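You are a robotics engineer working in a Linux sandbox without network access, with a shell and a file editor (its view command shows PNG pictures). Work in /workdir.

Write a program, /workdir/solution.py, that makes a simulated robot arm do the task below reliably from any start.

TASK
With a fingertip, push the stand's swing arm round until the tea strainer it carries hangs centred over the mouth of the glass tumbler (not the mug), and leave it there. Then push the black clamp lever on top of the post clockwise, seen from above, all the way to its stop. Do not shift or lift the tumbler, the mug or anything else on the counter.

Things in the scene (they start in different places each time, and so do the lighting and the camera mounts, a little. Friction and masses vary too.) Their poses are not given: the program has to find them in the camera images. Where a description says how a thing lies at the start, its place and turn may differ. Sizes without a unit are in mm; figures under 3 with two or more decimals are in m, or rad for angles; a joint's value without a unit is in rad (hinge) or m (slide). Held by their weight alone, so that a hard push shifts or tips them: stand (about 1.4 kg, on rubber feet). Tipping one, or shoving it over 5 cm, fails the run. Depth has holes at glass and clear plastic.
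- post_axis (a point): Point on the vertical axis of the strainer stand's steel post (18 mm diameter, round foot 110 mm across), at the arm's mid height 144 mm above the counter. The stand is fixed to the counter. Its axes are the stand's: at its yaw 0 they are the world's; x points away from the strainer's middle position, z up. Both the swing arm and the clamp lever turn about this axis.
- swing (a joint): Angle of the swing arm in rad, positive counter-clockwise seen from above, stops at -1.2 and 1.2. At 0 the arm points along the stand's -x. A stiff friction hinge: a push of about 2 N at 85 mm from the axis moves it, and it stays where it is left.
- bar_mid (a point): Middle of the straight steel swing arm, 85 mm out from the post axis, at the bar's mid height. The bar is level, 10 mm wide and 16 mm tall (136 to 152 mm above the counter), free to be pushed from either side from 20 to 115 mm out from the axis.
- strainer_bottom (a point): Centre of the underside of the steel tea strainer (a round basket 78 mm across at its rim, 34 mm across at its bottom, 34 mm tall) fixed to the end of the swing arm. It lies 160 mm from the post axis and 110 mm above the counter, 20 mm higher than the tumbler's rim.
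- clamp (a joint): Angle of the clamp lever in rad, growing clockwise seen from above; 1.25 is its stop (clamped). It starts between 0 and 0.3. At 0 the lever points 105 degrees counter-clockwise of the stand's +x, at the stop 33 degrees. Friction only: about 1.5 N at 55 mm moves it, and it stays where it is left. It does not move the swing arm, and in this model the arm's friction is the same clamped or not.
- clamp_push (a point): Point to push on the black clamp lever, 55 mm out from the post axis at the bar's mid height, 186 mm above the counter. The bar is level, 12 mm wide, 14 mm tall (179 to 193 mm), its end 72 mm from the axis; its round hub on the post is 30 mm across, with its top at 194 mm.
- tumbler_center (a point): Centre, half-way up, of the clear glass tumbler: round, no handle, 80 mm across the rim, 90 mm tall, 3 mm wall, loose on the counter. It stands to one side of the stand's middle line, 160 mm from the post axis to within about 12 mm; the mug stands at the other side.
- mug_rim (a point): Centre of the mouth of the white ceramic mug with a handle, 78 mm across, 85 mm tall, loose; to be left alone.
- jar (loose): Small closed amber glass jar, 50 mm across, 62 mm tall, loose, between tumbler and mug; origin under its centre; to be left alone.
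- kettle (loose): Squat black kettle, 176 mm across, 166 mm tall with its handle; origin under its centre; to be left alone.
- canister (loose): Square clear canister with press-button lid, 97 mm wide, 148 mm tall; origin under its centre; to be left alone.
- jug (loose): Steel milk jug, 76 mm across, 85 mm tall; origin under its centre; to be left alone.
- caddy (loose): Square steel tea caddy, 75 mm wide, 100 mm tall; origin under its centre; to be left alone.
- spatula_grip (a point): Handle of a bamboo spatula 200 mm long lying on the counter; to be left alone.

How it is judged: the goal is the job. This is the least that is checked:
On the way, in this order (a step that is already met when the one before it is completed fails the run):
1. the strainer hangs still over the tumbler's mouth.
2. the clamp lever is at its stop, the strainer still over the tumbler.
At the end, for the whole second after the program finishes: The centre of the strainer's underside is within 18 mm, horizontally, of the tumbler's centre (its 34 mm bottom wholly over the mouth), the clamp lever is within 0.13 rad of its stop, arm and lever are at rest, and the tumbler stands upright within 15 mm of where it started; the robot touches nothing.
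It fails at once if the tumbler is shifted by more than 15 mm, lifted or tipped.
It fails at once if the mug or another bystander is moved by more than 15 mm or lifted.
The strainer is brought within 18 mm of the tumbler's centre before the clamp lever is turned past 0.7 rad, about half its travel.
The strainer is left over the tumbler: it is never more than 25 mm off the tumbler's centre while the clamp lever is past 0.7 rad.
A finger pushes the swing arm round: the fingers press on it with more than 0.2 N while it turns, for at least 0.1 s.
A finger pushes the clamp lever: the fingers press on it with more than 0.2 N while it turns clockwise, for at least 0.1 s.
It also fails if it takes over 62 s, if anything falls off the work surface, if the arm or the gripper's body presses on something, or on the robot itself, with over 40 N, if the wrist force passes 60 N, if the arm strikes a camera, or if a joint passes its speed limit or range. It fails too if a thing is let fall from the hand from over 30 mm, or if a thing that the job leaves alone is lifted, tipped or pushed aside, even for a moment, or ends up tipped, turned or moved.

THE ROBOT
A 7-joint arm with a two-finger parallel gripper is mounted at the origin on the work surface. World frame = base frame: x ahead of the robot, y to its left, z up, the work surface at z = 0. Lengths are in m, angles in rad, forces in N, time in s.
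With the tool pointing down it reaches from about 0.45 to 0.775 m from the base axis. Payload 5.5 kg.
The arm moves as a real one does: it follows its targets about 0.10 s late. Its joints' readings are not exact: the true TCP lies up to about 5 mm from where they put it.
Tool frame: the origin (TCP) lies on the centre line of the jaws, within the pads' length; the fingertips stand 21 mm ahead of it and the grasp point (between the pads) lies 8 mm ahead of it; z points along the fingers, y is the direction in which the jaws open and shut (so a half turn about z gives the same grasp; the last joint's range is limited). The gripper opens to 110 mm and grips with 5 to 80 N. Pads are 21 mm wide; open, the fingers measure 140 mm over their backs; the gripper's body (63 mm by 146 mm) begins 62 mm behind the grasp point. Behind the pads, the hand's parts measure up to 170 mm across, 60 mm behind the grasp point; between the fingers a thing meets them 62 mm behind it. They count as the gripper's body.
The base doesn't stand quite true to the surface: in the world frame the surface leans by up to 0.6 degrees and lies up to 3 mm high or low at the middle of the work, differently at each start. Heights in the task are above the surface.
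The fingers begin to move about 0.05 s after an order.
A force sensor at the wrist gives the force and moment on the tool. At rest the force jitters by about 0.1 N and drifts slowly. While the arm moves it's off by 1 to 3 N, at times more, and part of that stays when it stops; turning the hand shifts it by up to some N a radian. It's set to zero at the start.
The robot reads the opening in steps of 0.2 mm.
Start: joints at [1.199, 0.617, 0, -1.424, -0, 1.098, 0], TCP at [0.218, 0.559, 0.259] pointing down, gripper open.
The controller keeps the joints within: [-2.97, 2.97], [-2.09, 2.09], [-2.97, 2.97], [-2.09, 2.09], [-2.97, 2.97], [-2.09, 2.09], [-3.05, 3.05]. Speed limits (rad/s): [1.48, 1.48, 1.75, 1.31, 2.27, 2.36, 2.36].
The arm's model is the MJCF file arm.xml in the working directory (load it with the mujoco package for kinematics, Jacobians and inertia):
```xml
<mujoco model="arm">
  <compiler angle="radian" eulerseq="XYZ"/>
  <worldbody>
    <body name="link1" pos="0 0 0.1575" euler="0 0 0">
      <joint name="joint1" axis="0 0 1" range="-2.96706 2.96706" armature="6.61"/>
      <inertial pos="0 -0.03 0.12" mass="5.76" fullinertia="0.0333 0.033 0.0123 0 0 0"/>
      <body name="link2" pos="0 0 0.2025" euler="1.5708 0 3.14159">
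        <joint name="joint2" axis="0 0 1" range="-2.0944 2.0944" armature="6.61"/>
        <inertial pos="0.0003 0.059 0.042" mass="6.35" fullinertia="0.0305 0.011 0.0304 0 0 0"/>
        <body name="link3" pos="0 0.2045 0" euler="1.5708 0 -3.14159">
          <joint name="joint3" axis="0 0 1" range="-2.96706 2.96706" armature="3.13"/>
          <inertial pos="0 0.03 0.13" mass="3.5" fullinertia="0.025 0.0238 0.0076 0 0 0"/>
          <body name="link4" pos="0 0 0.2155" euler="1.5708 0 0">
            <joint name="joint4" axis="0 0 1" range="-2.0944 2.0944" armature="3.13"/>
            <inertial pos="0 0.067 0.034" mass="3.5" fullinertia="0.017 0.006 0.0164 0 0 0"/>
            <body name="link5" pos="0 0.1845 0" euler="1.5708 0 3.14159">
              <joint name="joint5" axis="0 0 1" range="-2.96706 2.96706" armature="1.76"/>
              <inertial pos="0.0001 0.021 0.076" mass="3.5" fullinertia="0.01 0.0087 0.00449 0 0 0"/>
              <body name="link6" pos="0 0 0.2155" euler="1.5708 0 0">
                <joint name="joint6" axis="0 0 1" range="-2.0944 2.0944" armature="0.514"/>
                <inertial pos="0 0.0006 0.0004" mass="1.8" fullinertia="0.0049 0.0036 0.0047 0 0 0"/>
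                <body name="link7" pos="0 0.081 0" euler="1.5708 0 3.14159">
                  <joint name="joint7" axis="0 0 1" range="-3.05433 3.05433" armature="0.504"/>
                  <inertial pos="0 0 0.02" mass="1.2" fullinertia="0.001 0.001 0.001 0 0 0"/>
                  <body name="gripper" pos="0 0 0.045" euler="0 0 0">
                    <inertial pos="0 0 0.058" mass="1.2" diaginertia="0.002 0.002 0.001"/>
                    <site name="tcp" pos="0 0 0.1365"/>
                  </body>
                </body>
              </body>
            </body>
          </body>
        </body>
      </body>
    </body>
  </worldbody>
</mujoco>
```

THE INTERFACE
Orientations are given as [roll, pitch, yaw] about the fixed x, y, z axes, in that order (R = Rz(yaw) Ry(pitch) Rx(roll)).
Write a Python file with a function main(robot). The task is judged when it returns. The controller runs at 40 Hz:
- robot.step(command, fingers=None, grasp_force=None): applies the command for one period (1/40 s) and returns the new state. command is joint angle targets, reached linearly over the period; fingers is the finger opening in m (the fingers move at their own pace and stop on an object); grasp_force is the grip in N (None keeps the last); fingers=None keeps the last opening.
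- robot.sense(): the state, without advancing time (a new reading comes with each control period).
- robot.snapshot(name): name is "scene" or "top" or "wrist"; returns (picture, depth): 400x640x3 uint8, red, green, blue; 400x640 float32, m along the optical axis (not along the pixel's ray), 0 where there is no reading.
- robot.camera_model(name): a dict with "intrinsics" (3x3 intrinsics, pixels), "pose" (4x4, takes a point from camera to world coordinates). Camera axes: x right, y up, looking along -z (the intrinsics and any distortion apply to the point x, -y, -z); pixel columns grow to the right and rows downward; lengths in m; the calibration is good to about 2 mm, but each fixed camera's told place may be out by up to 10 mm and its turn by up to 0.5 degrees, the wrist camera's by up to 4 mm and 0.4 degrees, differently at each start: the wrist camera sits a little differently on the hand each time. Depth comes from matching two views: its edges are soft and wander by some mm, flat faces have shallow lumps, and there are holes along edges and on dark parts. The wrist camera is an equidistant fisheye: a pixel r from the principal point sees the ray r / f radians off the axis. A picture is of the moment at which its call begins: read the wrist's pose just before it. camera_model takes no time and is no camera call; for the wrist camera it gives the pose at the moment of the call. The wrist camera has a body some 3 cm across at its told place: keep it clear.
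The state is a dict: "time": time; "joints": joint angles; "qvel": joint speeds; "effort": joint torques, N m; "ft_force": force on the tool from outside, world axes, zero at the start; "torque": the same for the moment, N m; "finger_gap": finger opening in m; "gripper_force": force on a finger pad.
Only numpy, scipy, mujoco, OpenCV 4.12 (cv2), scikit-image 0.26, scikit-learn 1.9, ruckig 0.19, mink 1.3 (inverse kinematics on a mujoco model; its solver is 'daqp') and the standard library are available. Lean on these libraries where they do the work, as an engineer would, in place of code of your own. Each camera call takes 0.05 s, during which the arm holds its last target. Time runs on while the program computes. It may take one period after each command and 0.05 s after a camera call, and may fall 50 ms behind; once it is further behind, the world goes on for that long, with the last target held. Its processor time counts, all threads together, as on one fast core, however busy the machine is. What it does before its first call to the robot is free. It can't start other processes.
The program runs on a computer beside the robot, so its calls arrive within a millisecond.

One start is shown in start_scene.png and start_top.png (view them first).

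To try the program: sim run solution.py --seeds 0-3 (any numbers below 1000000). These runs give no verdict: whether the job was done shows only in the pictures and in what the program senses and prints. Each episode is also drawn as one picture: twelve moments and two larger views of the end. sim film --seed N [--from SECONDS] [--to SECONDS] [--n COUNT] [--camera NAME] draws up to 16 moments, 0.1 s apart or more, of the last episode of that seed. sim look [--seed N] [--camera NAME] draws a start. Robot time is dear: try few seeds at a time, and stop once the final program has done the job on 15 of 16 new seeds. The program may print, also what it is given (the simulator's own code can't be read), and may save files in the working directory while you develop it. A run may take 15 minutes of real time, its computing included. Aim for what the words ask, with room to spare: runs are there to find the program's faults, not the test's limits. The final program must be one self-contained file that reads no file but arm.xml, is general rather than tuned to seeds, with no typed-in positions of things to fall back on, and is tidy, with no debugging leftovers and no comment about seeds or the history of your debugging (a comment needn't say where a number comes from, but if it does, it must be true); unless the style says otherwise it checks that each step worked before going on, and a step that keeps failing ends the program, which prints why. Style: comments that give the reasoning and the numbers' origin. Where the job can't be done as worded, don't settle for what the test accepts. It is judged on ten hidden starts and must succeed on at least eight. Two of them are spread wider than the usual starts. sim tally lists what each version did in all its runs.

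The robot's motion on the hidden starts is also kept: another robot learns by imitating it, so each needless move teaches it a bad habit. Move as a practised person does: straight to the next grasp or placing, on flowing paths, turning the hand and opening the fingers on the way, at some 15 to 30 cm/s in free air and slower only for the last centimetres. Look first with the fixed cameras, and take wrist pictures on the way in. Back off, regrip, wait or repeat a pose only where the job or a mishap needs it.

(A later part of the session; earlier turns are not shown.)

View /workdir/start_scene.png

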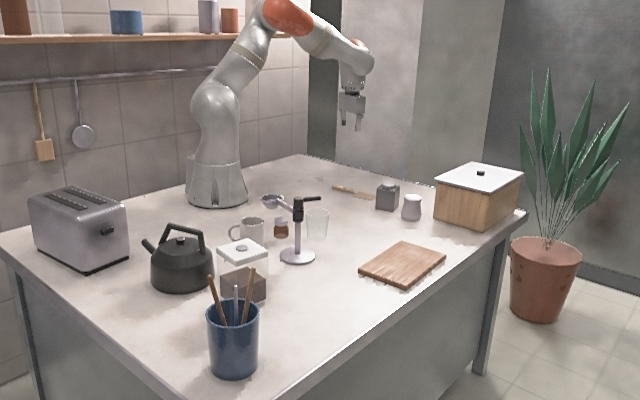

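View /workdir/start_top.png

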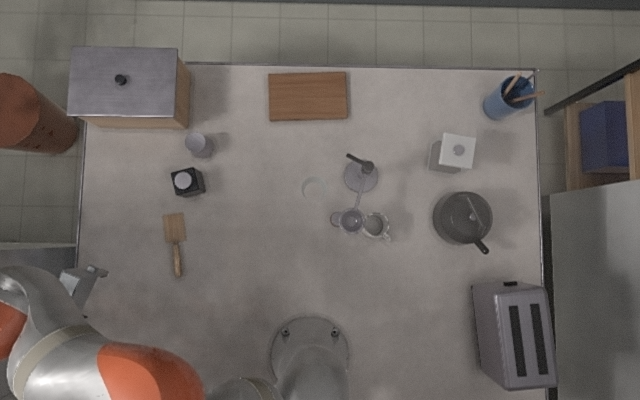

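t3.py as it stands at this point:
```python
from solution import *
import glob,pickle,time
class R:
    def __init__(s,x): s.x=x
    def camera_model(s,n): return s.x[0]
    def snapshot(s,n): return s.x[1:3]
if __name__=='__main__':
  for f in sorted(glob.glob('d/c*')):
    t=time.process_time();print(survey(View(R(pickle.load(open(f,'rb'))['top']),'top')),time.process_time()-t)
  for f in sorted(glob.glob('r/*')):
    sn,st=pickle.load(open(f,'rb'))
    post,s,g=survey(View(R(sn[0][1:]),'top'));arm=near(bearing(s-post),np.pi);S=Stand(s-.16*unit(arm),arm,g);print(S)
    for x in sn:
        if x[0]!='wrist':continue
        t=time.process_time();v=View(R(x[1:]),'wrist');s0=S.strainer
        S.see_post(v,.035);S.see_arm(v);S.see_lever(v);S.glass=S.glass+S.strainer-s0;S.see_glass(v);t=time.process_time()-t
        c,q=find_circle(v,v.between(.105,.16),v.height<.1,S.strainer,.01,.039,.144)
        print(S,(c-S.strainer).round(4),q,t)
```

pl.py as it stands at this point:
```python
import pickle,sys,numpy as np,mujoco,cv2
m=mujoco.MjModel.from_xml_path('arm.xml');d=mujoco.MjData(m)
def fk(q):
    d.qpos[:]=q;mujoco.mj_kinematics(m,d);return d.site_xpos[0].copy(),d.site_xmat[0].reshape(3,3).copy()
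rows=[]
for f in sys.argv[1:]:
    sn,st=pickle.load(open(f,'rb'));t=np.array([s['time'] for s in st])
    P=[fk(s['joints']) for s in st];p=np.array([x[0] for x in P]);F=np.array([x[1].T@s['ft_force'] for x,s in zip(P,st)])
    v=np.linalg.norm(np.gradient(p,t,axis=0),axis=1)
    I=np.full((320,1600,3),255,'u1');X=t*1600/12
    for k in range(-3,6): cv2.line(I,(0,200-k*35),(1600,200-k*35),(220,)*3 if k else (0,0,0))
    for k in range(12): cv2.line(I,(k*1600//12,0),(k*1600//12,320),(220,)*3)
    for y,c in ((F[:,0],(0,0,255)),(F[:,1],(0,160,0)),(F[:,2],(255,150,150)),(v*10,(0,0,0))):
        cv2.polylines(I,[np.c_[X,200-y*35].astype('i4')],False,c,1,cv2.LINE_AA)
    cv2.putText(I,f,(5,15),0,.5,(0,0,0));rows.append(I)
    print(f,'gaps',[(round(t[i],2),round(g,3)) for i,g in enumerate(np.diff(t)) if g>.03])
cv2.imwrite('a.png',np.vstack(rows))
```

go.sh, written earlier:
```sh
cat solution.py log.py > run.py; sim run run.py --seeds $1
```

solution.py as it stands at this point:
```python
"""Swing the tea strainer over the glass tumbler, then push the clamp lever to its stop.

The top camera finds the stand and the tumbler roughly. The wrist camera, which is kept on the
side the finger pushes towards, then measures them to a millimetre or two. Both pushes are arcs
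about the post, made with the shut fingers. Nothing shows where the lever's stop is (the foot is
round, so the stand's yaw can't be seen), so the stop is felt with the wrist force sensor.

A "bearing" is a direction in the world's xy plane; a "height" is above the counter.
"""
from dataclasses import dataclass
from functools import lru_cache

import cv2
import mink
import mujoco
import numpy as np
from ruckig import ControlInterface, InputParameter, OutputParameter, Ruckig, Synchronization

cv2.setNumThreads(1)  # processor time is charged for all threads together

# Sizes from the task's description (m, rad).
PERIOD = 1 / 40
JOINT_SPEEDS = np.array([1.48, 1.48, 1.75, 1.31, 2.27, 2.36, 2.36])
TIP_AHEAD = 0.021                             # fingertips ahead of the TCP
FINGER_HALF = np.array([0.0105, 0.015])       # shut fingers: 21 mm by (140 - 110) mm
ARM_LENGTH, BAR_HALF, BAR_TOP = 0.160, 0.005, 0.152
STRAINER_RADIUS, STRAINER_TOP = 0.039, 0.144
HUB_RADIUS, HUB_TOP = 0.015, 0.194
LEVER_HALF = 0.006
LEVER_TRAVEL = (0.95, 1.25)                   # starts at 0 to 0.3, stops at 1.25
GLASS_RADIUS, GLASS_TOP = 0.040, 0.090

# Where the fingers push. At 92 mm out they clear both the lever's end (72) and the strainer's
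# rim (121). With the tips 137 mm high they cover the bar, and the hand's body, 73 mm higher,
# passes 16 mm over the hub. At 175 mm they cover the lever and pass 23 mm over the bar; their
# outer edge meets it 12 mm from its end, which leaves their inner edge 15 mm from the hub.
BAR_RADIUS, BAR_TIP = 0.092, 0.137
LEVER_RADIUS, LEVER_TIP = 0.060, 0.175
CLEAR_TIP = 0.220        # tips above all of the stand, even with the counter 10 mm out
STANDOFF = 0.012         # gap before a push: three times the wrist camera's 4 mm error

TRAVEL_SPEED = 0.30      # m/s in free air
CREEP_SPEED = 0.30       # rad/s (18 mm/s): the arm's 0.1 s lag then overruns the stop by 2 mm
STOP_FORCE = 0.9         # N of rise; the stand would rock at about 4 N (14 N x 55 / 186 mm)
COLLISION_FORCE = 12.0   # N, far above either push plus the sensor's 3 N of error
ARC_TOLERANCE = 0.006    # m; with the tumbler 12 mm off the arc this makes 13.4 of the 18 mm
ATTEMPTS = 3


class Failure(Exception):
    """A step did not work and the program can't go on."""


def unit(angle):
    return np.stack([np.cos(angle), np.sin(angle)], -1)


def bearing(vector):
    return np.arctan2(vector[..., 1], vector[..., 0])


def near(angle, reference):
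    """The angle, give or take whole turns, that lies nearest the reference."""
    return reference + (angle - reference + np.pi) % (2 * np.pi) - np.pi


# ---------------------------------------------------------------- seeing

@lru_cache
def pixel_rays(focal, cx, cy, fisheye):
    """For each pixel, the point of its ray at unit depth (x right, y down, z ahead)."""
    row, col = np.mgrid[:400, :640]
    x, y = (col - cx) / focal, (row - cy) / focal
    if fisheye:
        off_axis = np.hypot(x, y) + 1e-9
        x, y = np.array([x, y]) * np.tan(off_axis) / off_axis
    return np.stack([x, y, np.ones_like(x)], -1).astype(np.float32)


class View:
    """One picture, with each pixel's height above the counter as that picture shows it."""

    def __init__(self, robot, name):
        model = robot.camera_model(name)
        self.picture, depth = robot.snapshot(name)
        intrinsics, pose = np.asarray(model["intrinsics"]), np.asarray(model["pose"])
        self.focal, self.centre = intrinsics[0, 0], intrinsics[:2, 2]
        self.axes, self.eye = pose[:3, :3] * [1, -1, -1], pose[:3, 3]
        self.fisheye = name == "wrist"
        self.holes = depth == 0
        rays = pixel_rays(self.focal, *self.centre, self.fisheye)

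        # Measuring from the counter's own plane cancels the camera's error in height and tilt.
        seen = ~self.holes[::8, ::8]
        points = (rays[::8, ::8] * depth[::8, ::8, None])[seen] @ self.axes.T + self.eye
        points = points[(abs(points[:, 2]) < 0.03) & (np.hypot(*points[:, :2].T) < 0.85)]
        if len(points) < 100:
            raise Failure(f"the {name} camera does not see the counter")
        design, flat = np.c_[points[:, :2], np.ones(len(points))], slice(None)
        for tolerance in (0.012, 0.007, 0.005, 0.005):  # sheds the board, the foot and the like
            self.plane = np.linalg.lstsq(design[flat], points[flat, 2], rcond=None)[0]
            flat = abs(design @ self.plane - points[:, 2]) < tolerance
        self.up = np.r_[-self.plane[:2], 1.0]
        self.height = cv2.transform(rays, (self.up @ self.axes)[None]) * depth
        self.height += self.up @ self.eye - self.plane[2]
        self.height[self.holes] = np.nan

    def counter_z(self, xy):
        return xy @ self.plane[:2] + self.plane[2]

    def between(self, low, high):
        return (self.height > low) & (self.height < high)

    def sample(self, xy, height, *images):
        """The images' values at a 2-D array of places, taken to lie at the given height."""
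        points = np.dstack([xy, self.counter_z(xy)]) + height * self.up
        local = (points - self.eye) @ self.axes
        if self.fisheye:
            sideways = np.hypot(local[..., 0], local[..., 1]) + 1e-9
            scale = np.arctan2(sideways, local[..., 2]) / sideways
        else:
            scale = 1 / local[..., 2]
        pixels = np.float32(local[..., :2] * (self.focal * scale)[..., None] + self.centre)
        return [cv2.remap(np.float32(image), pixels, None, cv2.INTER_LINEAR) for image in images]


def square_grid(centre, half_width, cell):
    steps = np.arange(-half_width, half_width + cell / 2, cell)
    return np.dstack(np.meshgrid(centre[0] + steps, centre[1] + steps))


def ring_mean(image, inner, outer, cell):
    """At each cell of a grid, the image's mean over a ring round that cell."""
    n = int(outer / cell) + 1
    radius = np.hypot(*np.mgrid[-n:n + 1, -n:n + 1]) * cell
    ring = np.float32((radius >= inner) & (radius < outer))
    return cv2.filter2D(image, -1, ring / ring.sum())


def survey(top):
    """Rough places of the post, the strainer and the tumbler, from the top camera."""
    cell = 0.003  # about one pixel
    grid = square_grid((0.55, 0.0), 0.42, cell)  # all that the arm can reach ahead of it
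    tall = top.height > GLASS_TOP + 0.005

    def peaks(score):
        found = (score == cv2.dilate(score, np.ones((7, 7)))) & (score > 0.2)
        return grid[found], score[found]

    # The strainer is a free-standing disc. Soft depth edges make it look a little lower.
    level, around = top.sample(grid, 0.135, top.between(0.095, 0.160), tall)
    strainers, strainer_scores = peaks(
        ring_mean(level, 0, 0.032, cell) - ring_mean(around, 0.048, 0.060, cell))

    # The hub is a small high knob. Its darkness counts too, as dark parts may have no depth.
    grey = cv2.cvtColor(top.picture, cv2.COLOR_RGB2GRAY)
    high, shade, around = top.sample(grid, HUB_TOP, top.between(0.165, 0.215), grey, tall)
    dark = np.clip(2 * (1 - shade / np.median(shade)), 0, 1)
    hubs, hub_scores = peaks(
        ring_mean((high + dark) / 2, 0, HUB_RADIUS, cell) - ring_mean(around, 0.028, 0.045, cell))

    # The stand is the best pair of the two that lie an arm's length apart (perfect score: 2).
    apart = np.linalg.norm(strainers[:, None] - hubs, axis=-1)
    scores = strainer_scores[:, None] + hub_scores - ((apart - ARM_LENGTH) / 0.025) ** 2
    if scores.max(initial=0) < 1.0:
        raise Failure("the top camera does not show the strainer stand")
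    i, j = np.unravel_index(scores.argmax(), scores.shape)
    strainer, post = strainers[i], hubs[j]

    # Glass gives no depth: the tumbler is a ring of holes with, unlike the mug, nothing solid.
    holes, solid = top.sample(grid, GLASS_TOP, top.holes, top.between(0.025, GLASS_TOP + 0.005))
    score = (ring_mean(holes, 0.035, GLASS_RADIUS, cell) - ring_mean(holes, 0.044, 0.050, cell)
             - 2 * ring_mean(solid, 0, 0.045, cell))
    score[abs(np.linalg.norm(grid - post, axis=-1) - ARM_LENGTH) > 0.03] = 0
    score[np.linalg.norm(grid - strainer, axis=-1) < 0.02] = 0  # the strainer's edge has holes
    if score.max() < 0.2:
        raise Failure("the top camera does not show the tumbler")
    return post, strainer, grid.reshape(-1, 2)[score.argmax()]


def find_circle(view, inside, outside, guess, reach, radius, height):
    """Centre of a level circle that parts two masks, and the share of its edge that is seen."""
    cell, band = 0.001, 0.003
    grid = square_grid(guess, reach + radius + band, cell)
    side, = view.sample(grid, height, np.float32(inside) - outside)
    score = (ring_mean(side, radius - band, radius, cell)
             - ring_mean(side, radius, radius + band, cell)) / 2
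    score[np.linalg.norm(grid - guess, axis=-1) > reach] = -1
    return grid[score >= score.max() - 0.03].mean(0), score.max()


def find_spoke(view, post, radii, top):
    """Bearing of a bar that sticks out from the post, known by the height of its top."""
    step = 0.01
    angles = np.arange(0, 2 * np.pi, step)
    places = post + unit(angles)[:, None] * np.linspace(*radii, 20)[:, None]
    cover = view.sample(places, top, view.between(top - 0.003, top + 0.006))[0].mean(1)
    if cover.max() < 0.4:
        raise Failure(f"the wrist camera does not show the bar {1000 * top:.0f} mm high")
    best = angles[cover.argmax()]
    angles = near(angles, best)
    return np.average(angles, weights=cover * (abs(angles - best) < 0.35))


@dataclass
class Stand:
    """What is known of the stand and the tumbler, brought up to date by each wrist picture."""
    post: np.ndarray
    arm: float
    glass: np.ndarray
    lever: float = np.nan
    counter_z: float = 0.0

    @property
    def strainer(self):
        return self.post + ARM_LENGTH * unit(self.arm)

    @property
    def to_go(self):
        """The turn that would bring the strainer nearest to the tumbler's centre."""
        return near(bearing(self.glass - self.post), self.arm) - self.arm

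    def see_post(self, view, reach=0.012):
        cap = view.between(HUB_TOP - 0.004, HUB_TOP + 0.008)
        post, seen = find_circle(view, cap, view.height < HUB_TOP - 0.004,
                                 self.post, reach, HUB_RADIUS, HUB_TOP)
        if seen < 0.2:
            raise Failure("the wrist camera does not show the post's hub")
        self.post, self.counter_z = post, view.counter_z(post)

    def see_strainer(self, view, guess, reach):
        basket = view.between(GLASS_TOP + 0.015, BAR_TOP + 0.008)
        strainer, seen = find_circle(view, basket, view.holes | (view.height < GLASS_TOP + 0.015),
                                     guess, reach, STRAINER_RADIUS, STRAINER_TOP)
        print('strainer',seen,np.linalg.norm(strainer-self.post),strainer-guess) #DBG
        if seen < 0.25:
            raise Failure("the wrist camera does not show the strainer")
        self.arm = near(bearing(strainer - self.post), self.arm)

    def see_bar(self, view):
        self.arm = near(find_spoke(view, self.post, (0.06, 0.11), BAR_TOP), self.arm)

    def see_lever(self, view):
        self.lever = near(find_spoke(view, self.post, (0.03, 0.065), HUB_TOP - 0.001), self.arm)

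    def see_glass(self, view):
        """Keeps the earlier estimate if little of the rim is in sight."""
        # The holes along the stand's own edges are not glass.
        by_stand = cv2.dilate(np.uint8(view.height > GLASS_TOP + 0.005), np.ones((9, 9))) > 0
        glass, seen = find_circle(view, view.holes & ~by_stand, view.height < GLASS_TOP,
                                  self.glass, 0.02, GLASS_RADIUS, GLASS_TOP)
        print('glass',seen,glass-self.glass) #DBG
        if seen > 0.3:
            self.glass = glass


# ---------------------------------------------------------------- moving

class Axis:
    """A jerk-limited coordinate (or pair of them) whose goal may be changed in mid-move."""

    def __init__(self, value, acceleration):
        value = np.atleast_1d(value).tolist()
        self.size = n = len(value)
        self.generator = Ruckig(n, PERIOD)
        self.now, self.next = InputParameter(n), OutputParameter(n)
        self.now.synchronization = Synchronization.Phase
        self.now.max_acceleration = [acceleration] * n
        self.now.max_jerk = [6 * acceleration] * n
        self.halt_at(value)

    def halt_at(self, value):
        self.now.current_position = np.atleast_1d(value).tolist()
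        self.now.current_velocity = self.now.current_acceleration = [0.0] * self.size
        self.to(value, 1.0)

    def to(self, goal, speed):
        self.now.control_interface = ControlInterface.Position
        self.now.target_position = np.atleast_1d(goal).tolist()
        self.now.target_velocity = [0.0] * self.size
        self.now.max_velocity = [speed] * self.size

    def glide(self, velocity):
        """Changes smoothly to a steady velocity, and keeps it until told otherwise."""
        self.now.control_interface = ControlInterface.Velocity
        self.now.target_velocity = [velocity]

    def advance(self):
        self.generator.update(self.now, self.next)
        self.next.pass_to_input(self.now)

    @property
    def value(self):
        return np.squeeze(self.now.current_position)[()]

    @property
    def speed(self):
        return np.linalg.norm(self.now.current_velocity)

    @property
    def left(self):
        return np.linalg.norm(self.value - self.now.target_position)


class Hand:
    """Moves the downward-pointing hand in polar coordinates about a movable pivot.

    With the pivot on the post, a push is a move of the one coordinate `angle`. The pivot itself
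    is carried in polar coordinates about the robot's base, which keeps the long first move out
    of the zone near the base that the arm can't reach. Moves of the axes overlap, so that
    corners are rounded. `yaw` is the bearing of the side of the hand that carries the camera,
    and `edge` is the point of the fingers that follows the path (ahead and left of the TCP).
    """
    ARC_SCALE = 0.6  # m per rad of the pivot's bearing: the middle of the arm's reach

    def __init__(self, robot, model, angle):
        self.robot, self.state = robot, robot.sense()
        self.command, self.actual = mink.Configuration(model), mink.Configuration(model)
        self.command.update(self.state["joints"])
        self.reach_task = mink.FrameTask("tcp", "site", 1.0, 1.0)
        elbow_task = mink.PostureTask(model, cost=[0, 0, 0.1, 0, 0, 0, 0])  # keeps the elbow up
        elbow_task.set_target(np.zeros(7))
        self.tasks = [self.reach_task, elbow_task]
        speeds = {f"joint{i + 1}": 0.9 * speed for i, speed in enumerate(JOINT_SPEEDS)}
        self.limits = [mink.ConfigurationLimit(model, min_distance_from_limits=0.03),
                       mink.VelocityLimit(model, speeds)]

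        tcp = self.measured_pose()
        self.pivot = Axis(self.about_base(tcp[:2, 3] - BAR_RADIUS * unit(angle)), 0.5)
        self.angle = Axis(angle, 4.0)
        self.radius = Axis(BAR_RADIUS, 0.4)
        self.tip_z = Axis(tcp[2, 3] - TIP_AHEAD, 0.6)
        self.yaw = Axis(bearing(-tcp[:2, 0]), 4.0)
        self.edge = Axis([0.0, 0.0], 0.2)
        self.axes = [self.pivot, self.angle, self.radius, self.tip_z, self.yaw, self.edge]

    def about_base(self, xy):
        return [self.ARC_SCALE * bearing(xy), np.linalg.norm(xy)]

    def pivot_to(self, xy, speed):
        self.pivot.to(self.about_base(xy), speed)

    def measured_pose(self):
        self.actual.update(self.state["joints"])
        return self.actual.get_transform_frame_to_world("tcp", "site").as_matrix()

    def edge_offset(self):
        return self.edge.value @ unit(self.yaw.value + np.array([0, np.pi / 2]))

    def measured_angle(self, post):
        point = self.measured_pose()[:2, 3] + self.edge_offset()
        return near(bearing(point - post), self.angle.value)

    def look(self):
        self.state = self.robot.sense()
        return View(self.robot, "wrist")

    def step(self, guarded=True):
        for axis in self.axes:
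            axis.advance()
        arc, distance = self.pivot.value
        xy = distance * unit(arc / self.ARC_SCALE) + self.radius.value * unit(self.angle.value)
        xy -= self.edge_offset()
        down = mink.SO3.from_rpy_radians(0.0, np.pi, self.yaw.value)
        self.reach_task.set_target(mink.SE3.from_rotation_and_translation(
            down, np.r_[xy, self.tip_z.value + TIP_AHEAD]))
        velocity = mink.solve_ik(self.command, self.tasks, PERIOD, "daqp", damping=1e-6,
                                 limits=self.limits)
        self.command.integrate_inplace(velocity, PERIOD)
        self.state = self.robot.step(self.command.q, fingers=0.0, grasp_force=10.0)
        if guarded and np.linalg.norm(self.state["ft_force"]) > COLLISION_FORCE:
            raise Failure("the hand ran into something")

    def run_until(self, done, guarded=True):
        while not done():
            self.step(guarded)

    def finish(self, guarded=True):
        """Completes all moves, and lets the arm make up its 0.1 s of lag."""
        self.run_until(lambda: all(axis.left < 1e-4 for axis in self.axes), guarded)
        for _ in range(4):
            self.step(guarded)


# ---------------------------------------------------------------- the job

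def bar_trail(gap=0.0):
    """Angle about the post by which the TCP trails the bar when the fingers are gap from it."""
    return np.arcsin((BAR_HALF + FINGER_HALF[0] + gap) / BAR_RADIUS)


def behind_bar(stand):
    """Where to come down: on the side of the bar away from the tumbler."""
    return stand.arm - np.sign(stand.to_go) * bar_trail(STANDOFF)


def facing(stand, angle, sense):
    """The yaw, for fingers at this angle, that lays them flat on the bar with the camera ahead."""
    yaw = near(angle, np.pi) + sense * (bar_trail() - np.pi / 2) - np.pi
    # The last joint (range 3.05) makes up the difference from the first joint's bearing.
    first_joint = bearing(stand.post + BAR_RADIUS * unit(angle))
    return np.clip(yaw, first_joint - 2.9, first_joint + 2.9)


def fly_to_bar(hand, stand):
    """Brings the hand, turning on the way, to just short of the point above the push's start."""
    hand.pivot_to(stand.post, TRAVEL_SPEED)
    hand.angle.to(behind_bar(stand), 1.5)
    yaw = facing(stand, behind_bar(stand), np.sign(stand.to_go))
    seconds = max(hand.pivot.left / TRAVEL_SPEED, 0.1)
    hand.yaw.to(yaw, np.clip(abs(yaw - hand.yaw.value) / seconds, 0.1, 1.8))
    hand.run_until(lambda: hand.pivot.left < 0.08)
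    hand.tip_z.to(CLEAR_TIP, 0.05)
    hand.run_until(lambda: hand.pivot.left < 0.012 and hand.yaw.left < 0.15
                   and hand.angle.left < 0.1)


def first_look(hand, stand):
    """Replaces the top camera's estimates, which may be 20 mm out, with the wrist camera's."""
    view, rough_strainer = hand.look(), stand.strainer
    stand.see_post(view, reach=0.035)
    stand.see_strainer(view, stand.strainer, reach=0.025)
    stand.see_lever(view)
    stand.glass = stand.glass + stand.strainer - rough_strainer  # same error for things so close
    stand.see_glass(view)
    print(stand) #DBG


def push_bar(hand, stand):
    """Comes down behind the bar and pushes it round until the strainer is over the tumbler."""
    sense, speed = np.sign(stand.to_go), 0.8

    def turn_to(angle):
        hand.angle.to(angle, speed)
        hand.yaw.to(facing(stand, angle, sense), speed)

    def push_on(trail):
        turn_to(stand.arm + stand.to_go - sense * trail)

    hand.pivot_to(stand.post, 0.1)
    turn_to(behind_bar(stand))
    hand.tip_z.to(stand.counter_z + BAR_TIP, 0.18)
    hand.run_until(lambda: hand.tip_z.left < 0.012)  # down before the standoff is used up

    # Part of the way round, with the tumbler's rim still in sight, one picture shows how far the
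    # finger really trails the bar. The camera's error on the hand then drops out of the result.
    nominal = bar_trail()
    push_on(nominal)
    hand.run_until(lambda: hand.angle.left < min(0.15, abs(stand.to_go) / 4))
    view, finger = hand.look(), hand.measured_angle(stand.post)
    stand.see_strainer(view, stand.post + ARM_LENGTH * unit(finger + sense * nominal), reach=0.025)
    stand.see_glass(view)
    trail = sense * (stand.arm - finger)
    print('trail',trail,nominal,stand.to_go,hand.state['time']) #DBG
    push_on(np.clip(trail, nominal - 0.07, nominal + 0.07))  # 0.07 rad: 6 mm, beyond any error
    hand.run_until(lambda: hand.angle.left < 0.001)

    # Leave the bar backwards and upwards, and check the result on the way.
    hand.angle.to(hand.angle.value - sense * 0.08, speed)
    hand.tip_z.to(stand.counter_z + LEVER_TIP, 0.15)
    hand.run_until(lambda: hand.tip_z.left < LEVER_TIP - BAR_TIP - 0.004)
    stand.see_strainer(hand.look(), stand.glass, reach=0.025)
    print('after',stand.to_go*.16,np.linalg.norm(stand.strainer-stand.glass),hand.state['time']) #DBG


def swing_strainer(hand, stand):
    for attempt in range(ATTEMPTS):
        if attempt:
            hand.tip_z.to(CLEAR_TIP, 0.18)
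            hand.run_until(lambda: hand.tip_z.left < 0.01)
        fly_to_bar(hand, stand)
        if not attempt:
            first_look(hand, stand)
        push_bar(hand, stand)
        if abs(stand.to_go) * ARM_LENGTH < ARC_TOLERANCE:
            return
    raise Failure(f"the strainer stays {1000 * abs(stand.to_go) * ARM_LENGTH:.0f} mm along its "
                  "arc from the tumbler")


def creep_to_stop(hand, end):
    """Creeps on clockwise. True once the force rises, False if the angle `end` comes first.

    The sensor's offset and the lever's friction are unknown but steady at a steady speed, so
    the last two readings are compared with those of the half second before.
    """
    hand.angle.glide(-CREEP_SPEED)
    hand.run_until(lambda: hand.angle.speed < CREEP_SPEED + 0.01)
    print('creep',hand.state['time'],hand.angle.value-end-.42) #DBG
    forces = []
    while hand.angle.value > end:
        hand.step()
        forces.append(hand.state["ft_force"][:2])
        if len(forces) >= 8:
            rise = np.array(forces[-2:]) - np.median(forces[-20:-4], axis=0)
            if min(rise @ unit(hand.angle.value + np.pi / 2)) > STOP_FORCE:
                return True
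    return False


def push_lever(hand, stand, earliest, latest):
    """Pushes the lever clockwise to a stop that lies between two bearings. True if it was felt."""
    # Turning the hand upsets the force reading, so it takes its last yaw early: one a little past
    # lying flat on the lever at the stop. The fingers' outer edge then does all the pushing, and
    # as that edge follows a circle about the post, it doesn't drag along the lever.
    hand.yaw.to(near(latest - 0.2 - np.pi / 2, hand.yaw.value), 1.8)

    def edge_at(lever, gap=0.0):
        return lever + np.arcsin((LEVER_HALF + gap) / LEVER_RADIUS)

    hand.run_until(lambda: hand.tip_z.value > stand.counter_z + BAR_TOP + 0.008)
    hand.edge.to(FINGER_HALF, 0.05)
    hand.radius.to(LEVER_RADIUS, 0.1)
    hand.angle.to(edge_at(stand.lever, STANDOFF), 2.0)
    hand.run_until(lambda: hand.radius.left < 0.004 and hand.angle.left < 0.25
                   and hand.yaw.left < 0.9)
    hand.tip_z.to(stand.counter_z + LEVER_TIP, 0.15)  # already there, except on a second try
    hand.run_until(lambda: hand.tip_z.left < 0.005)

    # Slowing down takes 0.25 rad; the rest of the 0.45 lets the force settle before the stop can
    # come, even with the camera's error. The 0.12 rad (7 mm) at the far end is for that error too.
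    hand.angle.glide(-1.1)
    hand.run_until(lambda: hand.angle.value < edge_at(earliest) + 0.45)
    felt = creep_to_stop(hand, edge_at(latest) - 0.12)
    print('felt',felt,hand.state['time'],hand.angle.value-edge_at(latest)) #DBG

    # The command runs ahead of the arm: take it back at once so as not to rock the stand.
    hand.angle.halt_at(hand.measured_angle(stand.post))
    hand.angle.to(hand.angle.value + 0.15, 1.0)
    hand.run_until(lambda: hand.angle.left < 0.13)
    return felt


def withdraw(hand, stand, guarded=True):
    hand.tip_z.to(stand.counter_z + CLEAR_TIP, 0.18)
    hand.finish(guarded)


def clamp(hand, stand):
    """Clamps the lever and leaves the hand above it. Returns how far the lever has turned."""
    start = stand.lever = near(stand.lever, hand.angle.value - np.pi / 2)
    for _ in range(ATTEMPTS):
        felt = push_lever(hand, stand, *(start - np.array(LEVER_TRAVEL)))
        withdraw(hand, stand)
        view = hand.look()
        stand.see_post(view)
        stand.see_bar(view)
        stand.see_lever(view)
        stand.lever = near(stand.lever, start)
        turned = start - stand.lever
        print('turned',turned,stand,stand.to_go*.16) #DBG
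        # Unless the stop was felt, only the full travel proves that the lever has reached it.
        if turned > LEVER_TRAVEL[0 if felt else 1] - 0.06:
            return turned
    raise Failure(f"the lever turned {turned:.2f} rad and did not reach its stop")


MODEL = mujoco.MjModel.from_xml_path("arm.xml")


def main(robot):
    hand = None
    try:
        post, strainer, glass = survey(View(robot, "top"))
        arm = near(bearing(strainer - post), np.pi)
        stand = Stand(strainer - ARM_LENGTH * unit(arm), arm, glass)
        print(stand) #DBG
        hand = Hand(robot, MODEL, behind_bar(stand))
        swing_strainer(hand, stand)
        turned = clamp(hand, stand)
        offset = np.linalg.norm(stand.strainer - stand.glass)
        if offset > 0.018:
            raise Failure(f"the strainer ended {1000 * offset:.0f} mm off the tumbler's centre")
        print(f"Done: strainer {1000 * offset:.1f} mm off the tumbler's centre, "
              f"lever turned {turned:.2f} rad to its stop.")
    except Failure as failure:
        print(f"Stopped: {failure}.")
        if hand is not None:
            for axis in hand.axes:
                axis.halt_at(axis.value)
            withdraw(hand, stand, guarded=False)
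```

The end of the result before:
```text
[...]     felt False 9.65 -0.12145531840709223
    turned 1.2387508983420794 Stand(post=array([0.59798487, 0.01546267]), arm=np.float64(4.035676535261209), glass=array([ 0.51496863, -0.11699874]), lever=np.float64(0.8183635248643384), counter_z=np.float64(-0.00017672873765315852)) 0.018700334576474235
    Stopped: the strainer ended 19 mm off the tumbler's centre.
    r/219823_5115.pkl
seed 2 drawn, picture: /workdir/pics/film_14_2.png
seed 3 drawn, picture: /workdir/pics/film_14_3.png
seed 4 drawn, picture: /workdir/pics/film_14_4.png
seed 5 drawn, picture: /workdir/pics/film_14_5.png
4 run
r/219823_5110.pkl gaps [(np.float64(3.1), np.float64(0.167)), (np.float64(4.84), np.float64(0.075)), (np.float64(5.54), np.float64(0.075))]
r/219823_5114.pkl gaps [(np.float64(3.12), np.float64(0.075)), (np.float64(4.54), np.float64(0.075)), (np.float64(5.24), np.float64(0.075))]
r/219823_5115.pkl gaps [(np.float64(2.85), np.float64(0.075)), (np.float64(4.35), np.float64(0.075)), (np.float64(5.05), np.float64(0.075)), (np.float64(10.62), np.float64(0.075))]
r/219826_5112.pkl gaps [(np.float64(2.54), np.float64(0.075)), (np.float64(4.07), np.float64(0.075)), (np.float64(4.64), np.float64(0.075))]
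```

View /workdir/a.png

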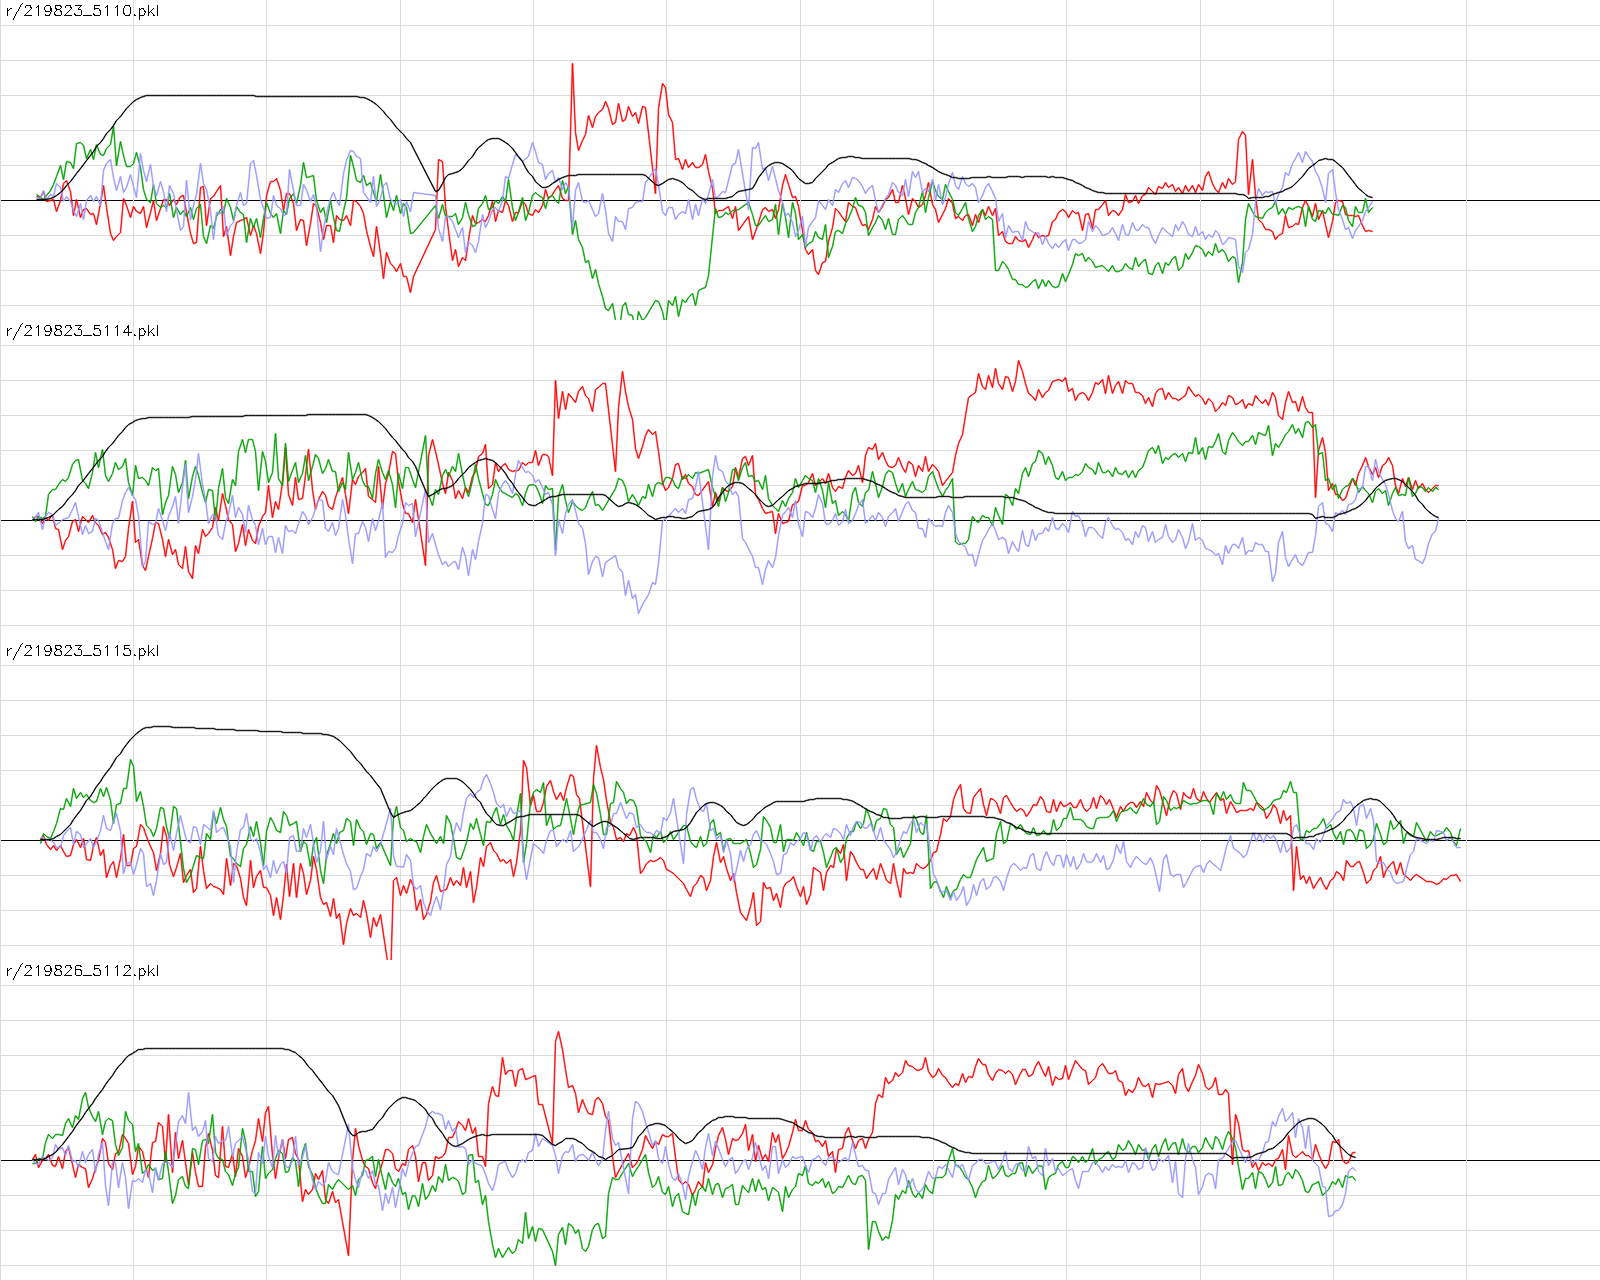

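```bash
cd /workdir; sim film --seed 5 --from 6.5 --to 10.3 --n 6 --camera wrist; cat > t5.py <<'E'
from t3 import *
import sys
for f in sys.argv[1:]:
    sn,st=pickle.load(open(f,'rb'))
    post,s,g=survey(View(R(sn[0][1:]),'top'));arm=near(bearing(s-post),np.pi);S=Stand(s-.16*unit(arm),arm,g);print(f)
    for x in sn:
        if x[0]!='wrist':continue
        v=View(R(x[1:]),'wrist');S.see_post(v,.035)
        try:S.see_lever(v)
        except Failure: S.lever=np.nan
        foot,q=find_circle(v,v.between(.005,.03),v.height<.005,S.post,.02,.055,.01)
        print('  hub',(S.post*1000).round(1),'foot-hub',((foot-S.post)*1000).round(1),round(q,2),'lever',round(S.lever,3))
E
python t5.py r/*
```

```text
picture: /workdir/pics/part_0_5.png
r/219823_5110.pkl
  hub [579.2 -80.7] foot-hub [1. 0.] 0.55 lever 1.398
  hub [577.7 -82.7] foot-hub [1.5 3. ] 0.5 lever nan
  hub [577.4 -82.7] foot-hub [1. 3.] 0.51 lever nan
  hub [581.4 -82.2] foot-hub [-1.  -0.5] 0.44 lever 0.32
r/219823_5114.pkl
  hub [606.6 -99. ] foot-hub [1.5 0. ] 0.54 lever 1.196
  hub [ 604.1 -100.5] foot-hub [3.  1.5] 0.53 lever nan
  hub [ 604.6 -100.5] foot-hub [2.5 2. ] 0.52 lever nan
  hub [ 609.1 -105. ] foot-hub [-0.5  1.5] 0.42 lever -0.105
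r/219823_5115.pkl
  hub [589.3  19.1] foot-hub [0.  0.5] 0.56 lever 2.057
  hub [590.1  16.7] foot-hub [0. 3.] 0.52 lever nan
  hub [590.7  17.5] foot-hub [-0.3  2.7] 0.49 lever nan
  hub [597.7  15. ] foot-hub [-0.5 -0.5] 0.45 lever 0.822
r/219826_5112.pkl
  hub [612.3  86.1] foot-hub [2.  0.5] 0.53 lever 1.924
  hub [612.   82.4] foot-hub [0.7 3.3] 0.52 lever nan
  hub [611.5  81.9] foot-hub [0.3 3.3] 0.51 lever nan
  hub [618.5  83.9] foot-hub [-2.5 -0.5] 0.44 lever 0.704
```

View /workdir/pics/part_0_5.png

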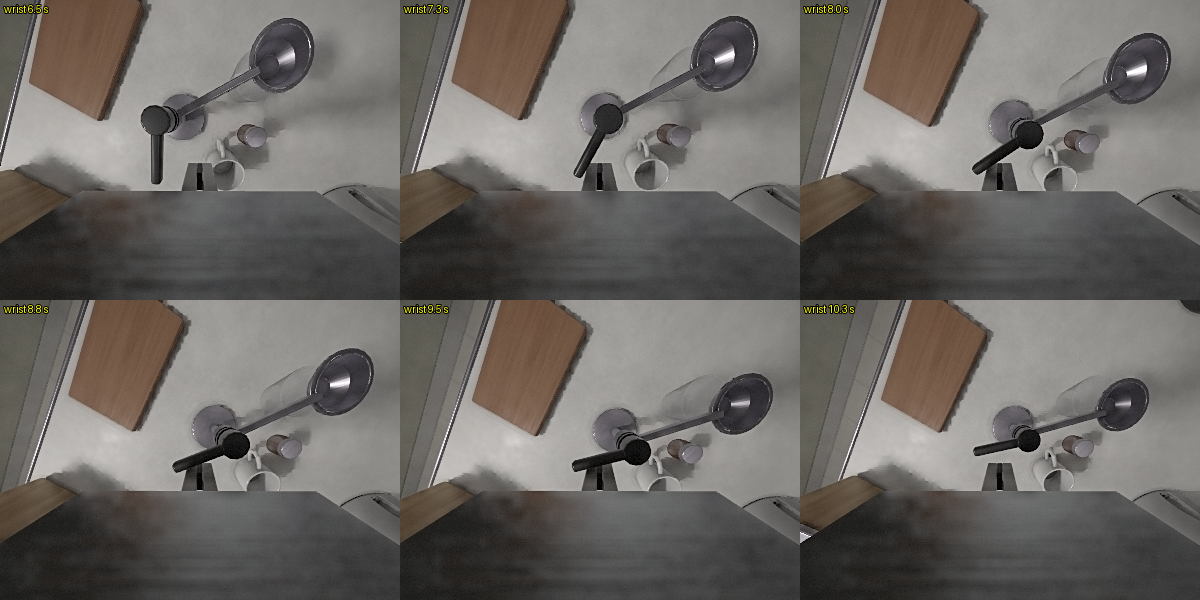

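```bash
cd /workdir; python - <<'E'
s=open('solution.py').read()
def rep(a,b):
    global s
    assert s.count(a)==1,a
    s=s.replace(a,b)
def between(a,b,new):
    global s
    i=s.index(a);j=s.index(b,i);s=s[:i]+new+s[j:]
between("# Where the fingers push.","CLEAR_TIP =",'''# Where the fingers push. From 88 to 96 mm out they clear both the lever's end (72) and the
# strainer's rim (121). With the tips 137 mm high they cover the bar, and the hand's body, 73 mm
# higher, passes 16 mm over the hub. At 180 mm they cover the lever and pass well over the bar;
# their outer edge meets the lever 15 mm from its end, their inner edge stays 12 mm off the hub.
BAR_RADIUS, BAR_TIP = 0.096, 0.137
LEVER_RADIUS, LEVER_TIP = 0.057, 0.180
''')
rep('''TRAVEL_SPEED =''','''# The fingers' friction is about as large as the push itself, and a few mm of error decide which
# way it drags. Dragged towards its strainer side, the stand rocks onto the edge of its foot and
# then twists with no rise in force. So the fingers slip on purpose, the way that steadies it.
BAR_SLIP_IN = 0.008      # m over the whole push: away from the strainer's weight
LEVER_SLIP_DOWN = 0.015  # m/rad: presses the stand onto the counter
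LEVER_SLIP_OUT = 0.004   # m/rad: outweighs an inward slip from 4 mm of camera error

TRAVEL_SPEED =''')
rep("(BAR_HALF + FINGER_HALF[0] + gap) / BAR_RADIUS)","(BAR_HALF + FINGER_HALF[0] + gap) / (BAR_RADIUS - BAR_SLIP_IN / 2))")
rep('''    push_on(nominal)
''','''    push_on(nominal)
    hand.radius.to(BAR_RADIUS - BAR_SLIP_IN, BAR_SLIP_IN * speed / (hand.angle.left + 0.2))
''')
rep('''    hand.pivot_to(stand.post, TRAVEL_SPEED)
''','''    hand.pivot_to(stand.post, TRAVEL_SPEED)
    hand.radius.to(BAR_RADIUS, 0.1)
    hand.edge.to([0.0, 0.0], 0.05)
''')
rep('''def creep_to_stop''','''def turn_lever(hand, speed):
    hand.angle.glide(-speed)
    hand.tip_z.glide(-speed * LEVER_SLIP_DOWN)
    hand.radius.glide(speed * LEVER_SLIP_OUT)


def creep_to_stop''')
rep("    hand.angle.glide(-CREEP_SPEED)\n","    turn_lever(hand, CREEP_SPEED)\n")
rep("    hand.angle.glide(-1.1)\n","    turn_lever(hand, 1.1)\n")
rep('''does all the pushing, and
    # as that edge follows a circle about the post, it doesn't drag along the lever.''','''does all the pushing, so
    # the force has no step in it before the stop.''')
rep('''    hand.angle.halt_at(hand.measured_angle(stand.post))
''','''    hand.halt()
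    hand.angle.halt_at(hand.measured_angle(stand.post))
''')
rep("hand.angle.left < 0.13)","hand.angle.left < 0.11)")
rep('''            for axis in hand.axes:
                axis.halt_at(axis.value)
''','''            hand.halt()
''')
rep('''    def run_until(''','''    def halt(self):
        for axis in self.axes:
            axis.halt_at(axis.value)

    def run_until(''')
open('solution.py','w').write(s)
E
mv r/* old; sh go.sh 2-5 | grep -v '^ *\(Stand\|strainer\|glass\)'; python pl.py r/*
```

View /workdir/a.png

```text
seed 2: ran (11.35 s, 0.07 s of it while the program computed)
  peaks (forces smoothed over 0.04 s; joint_speed as a share of its limit): {'wrist_N': 4.14, 'joint_speed': 0.44}
  printed:
    trail 0.15004543142432336 0.16928565749459393 0.22073242915479874 3.95
    after 0.00012988655584592835 0.002257123835111096 4.525
    creep 7.05 0.18636938945749731
    felt True 8.775 -0.03114912906102041
    turned 1.1747966436969008 Stand(post=array([0.61628933, 0.08509644]), arm=np.float64(3.9923619844471556), glass=array([ 0.5124026 , -0.03567122]), lever=np.float64(0.7709722135164201), counter_z=np.float64(0.005327871043521373)) 0.0015407504053911226
    Done: strainer 1.7 mm off the tumbler's centre, lever turned 1.17 rad to its stop.
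    r/219940_8865.pkl
seed 3: ran (11.77 s, 0.05 s of it while the program computed)
  peaks (forces smoothed over 0.04 s; joint_speed as a share of its limit): {'wrist_N': 4.18, 'joint_speed': 0.54}
  printed:
    trail 0.18310290072778557 0.16928565749459393 0.20182102404920954 4.6
    after -0.0020305086952632223 0.004705460827459066 5.3
    creep 7.975 0.1835883556782057
    felt True 9.225 0.10856983715968754
    turned 1.08378693216536 Stand(post=array([ 0.5814041, -0.0821946]), arm=np.float64(3.653232427555978), glass=array([ 0.43644677, -0.16103603]), lever=np.float64(0.3201271031479207), counter_z=np.float64(0.002804418410090194)) -0.0021594442253926615
    Done: strainer 5.5 mm off the tumbler's centre, lever turned 1.08 rad to its stop.
    r/219939_8870.pkl
seed 4: ran (11.99 s, 0.07 s of it while the program computed)
  peaks (forces smoothed over 0.04 s; joint_speed as a share of its limit): {'wrist_N': 4.39, 'joint_speed': 0.42}
  printed:
    trail 0.1938360158925958 0.16928565749459393 0.14390249023392077 4.4417
    after -0.0027291080126299505 0.005713731146674967 5.1417
    creep 7.7167 0.18287938433367174
    felt True 9.4167 -0.02713913418484605
    turned 1.234129065388668 Stand(post=array([ 0.60983761, -0.10196627]), arm=np.float64(3.255066800544931), glass=array([ 0.45291509, -0.11634009]), lever=np.float64(-0.044465752459070806), counter_z=np.float64(0.004051533994259788)) -0.00354093860631977
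    Done: strainer 4.3 mm off the tumbler's centre, lever turned 1.23 rad to its stop.
    r/219939_8866.pkl
seed 5: ran (11.29 s, 0.17 s of it while the program computed)
  peaks (forces smoothed over 0.04 s; joint_speed as a share of its limit): {'wrist_N': 3.86, 'joint_speed': 0.46}
  printed:
    trail 0.19976502064387347 0.16928565749459393 0.1567309744823504 4.2917
    after -0.003726436271373217 0.006114401344061043 4.9917
    creep 7.5667 0.188823556668737
    felt True 8.7417 0.13630503815021877
    turned 1.0886166577310945 Stand(post=array([0.59131821, 0.01962933]), arm=np.float64(4.216329836661262), glass=array([ 0.51496863, -0.11699874]), lever=np.float64(0.9694357134997738), counter_z=np.float64(-0.00017610905588270518)) -0.0021640412667547084
    Done: strainer 4.1 mm off the tumbler's centre, lever turned 1.09 rad to its stop.
    r/219938_8868.pkl
seed 2 drawn, picture: /workdir/pics/film_18_2.png
seed 3 drawn, picture: /workdir/pics/film_18_3.png
seed 4 drawn, picture: /workdir/pics/film_18_4.png
seed 5 drawn, picture: /workdir/pics/film_18_5.png
4 run
r/219938_8868.pkl gaps [(np.float64(2.68), np.float64(0.167)), (np.float64(4.29), np.float64(0.075)), (np.float64(4.99), np.float64(0.075))]
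r/219939_8866.pkl gaps [(np.float64(3.02), np.float64(0.075)), (np.float64(4.44), np.float64(0.075)), (np.float64(5.14), np.float64(0.075))]
r/219939_8870.pkl gaps [(np.float64(2.95), np.float64(0.075)), (np.float64(4.6), np.float64(0.075)), (np.float64(5.3), np.float64(0.075))]
r/219940_8865.pkl gaps [(np.float64(2.42), np.float64(0.075)), (np.float64(3.95), np.float64(0.075)), (np.float64(4.53), np.float64(0.075))]
```

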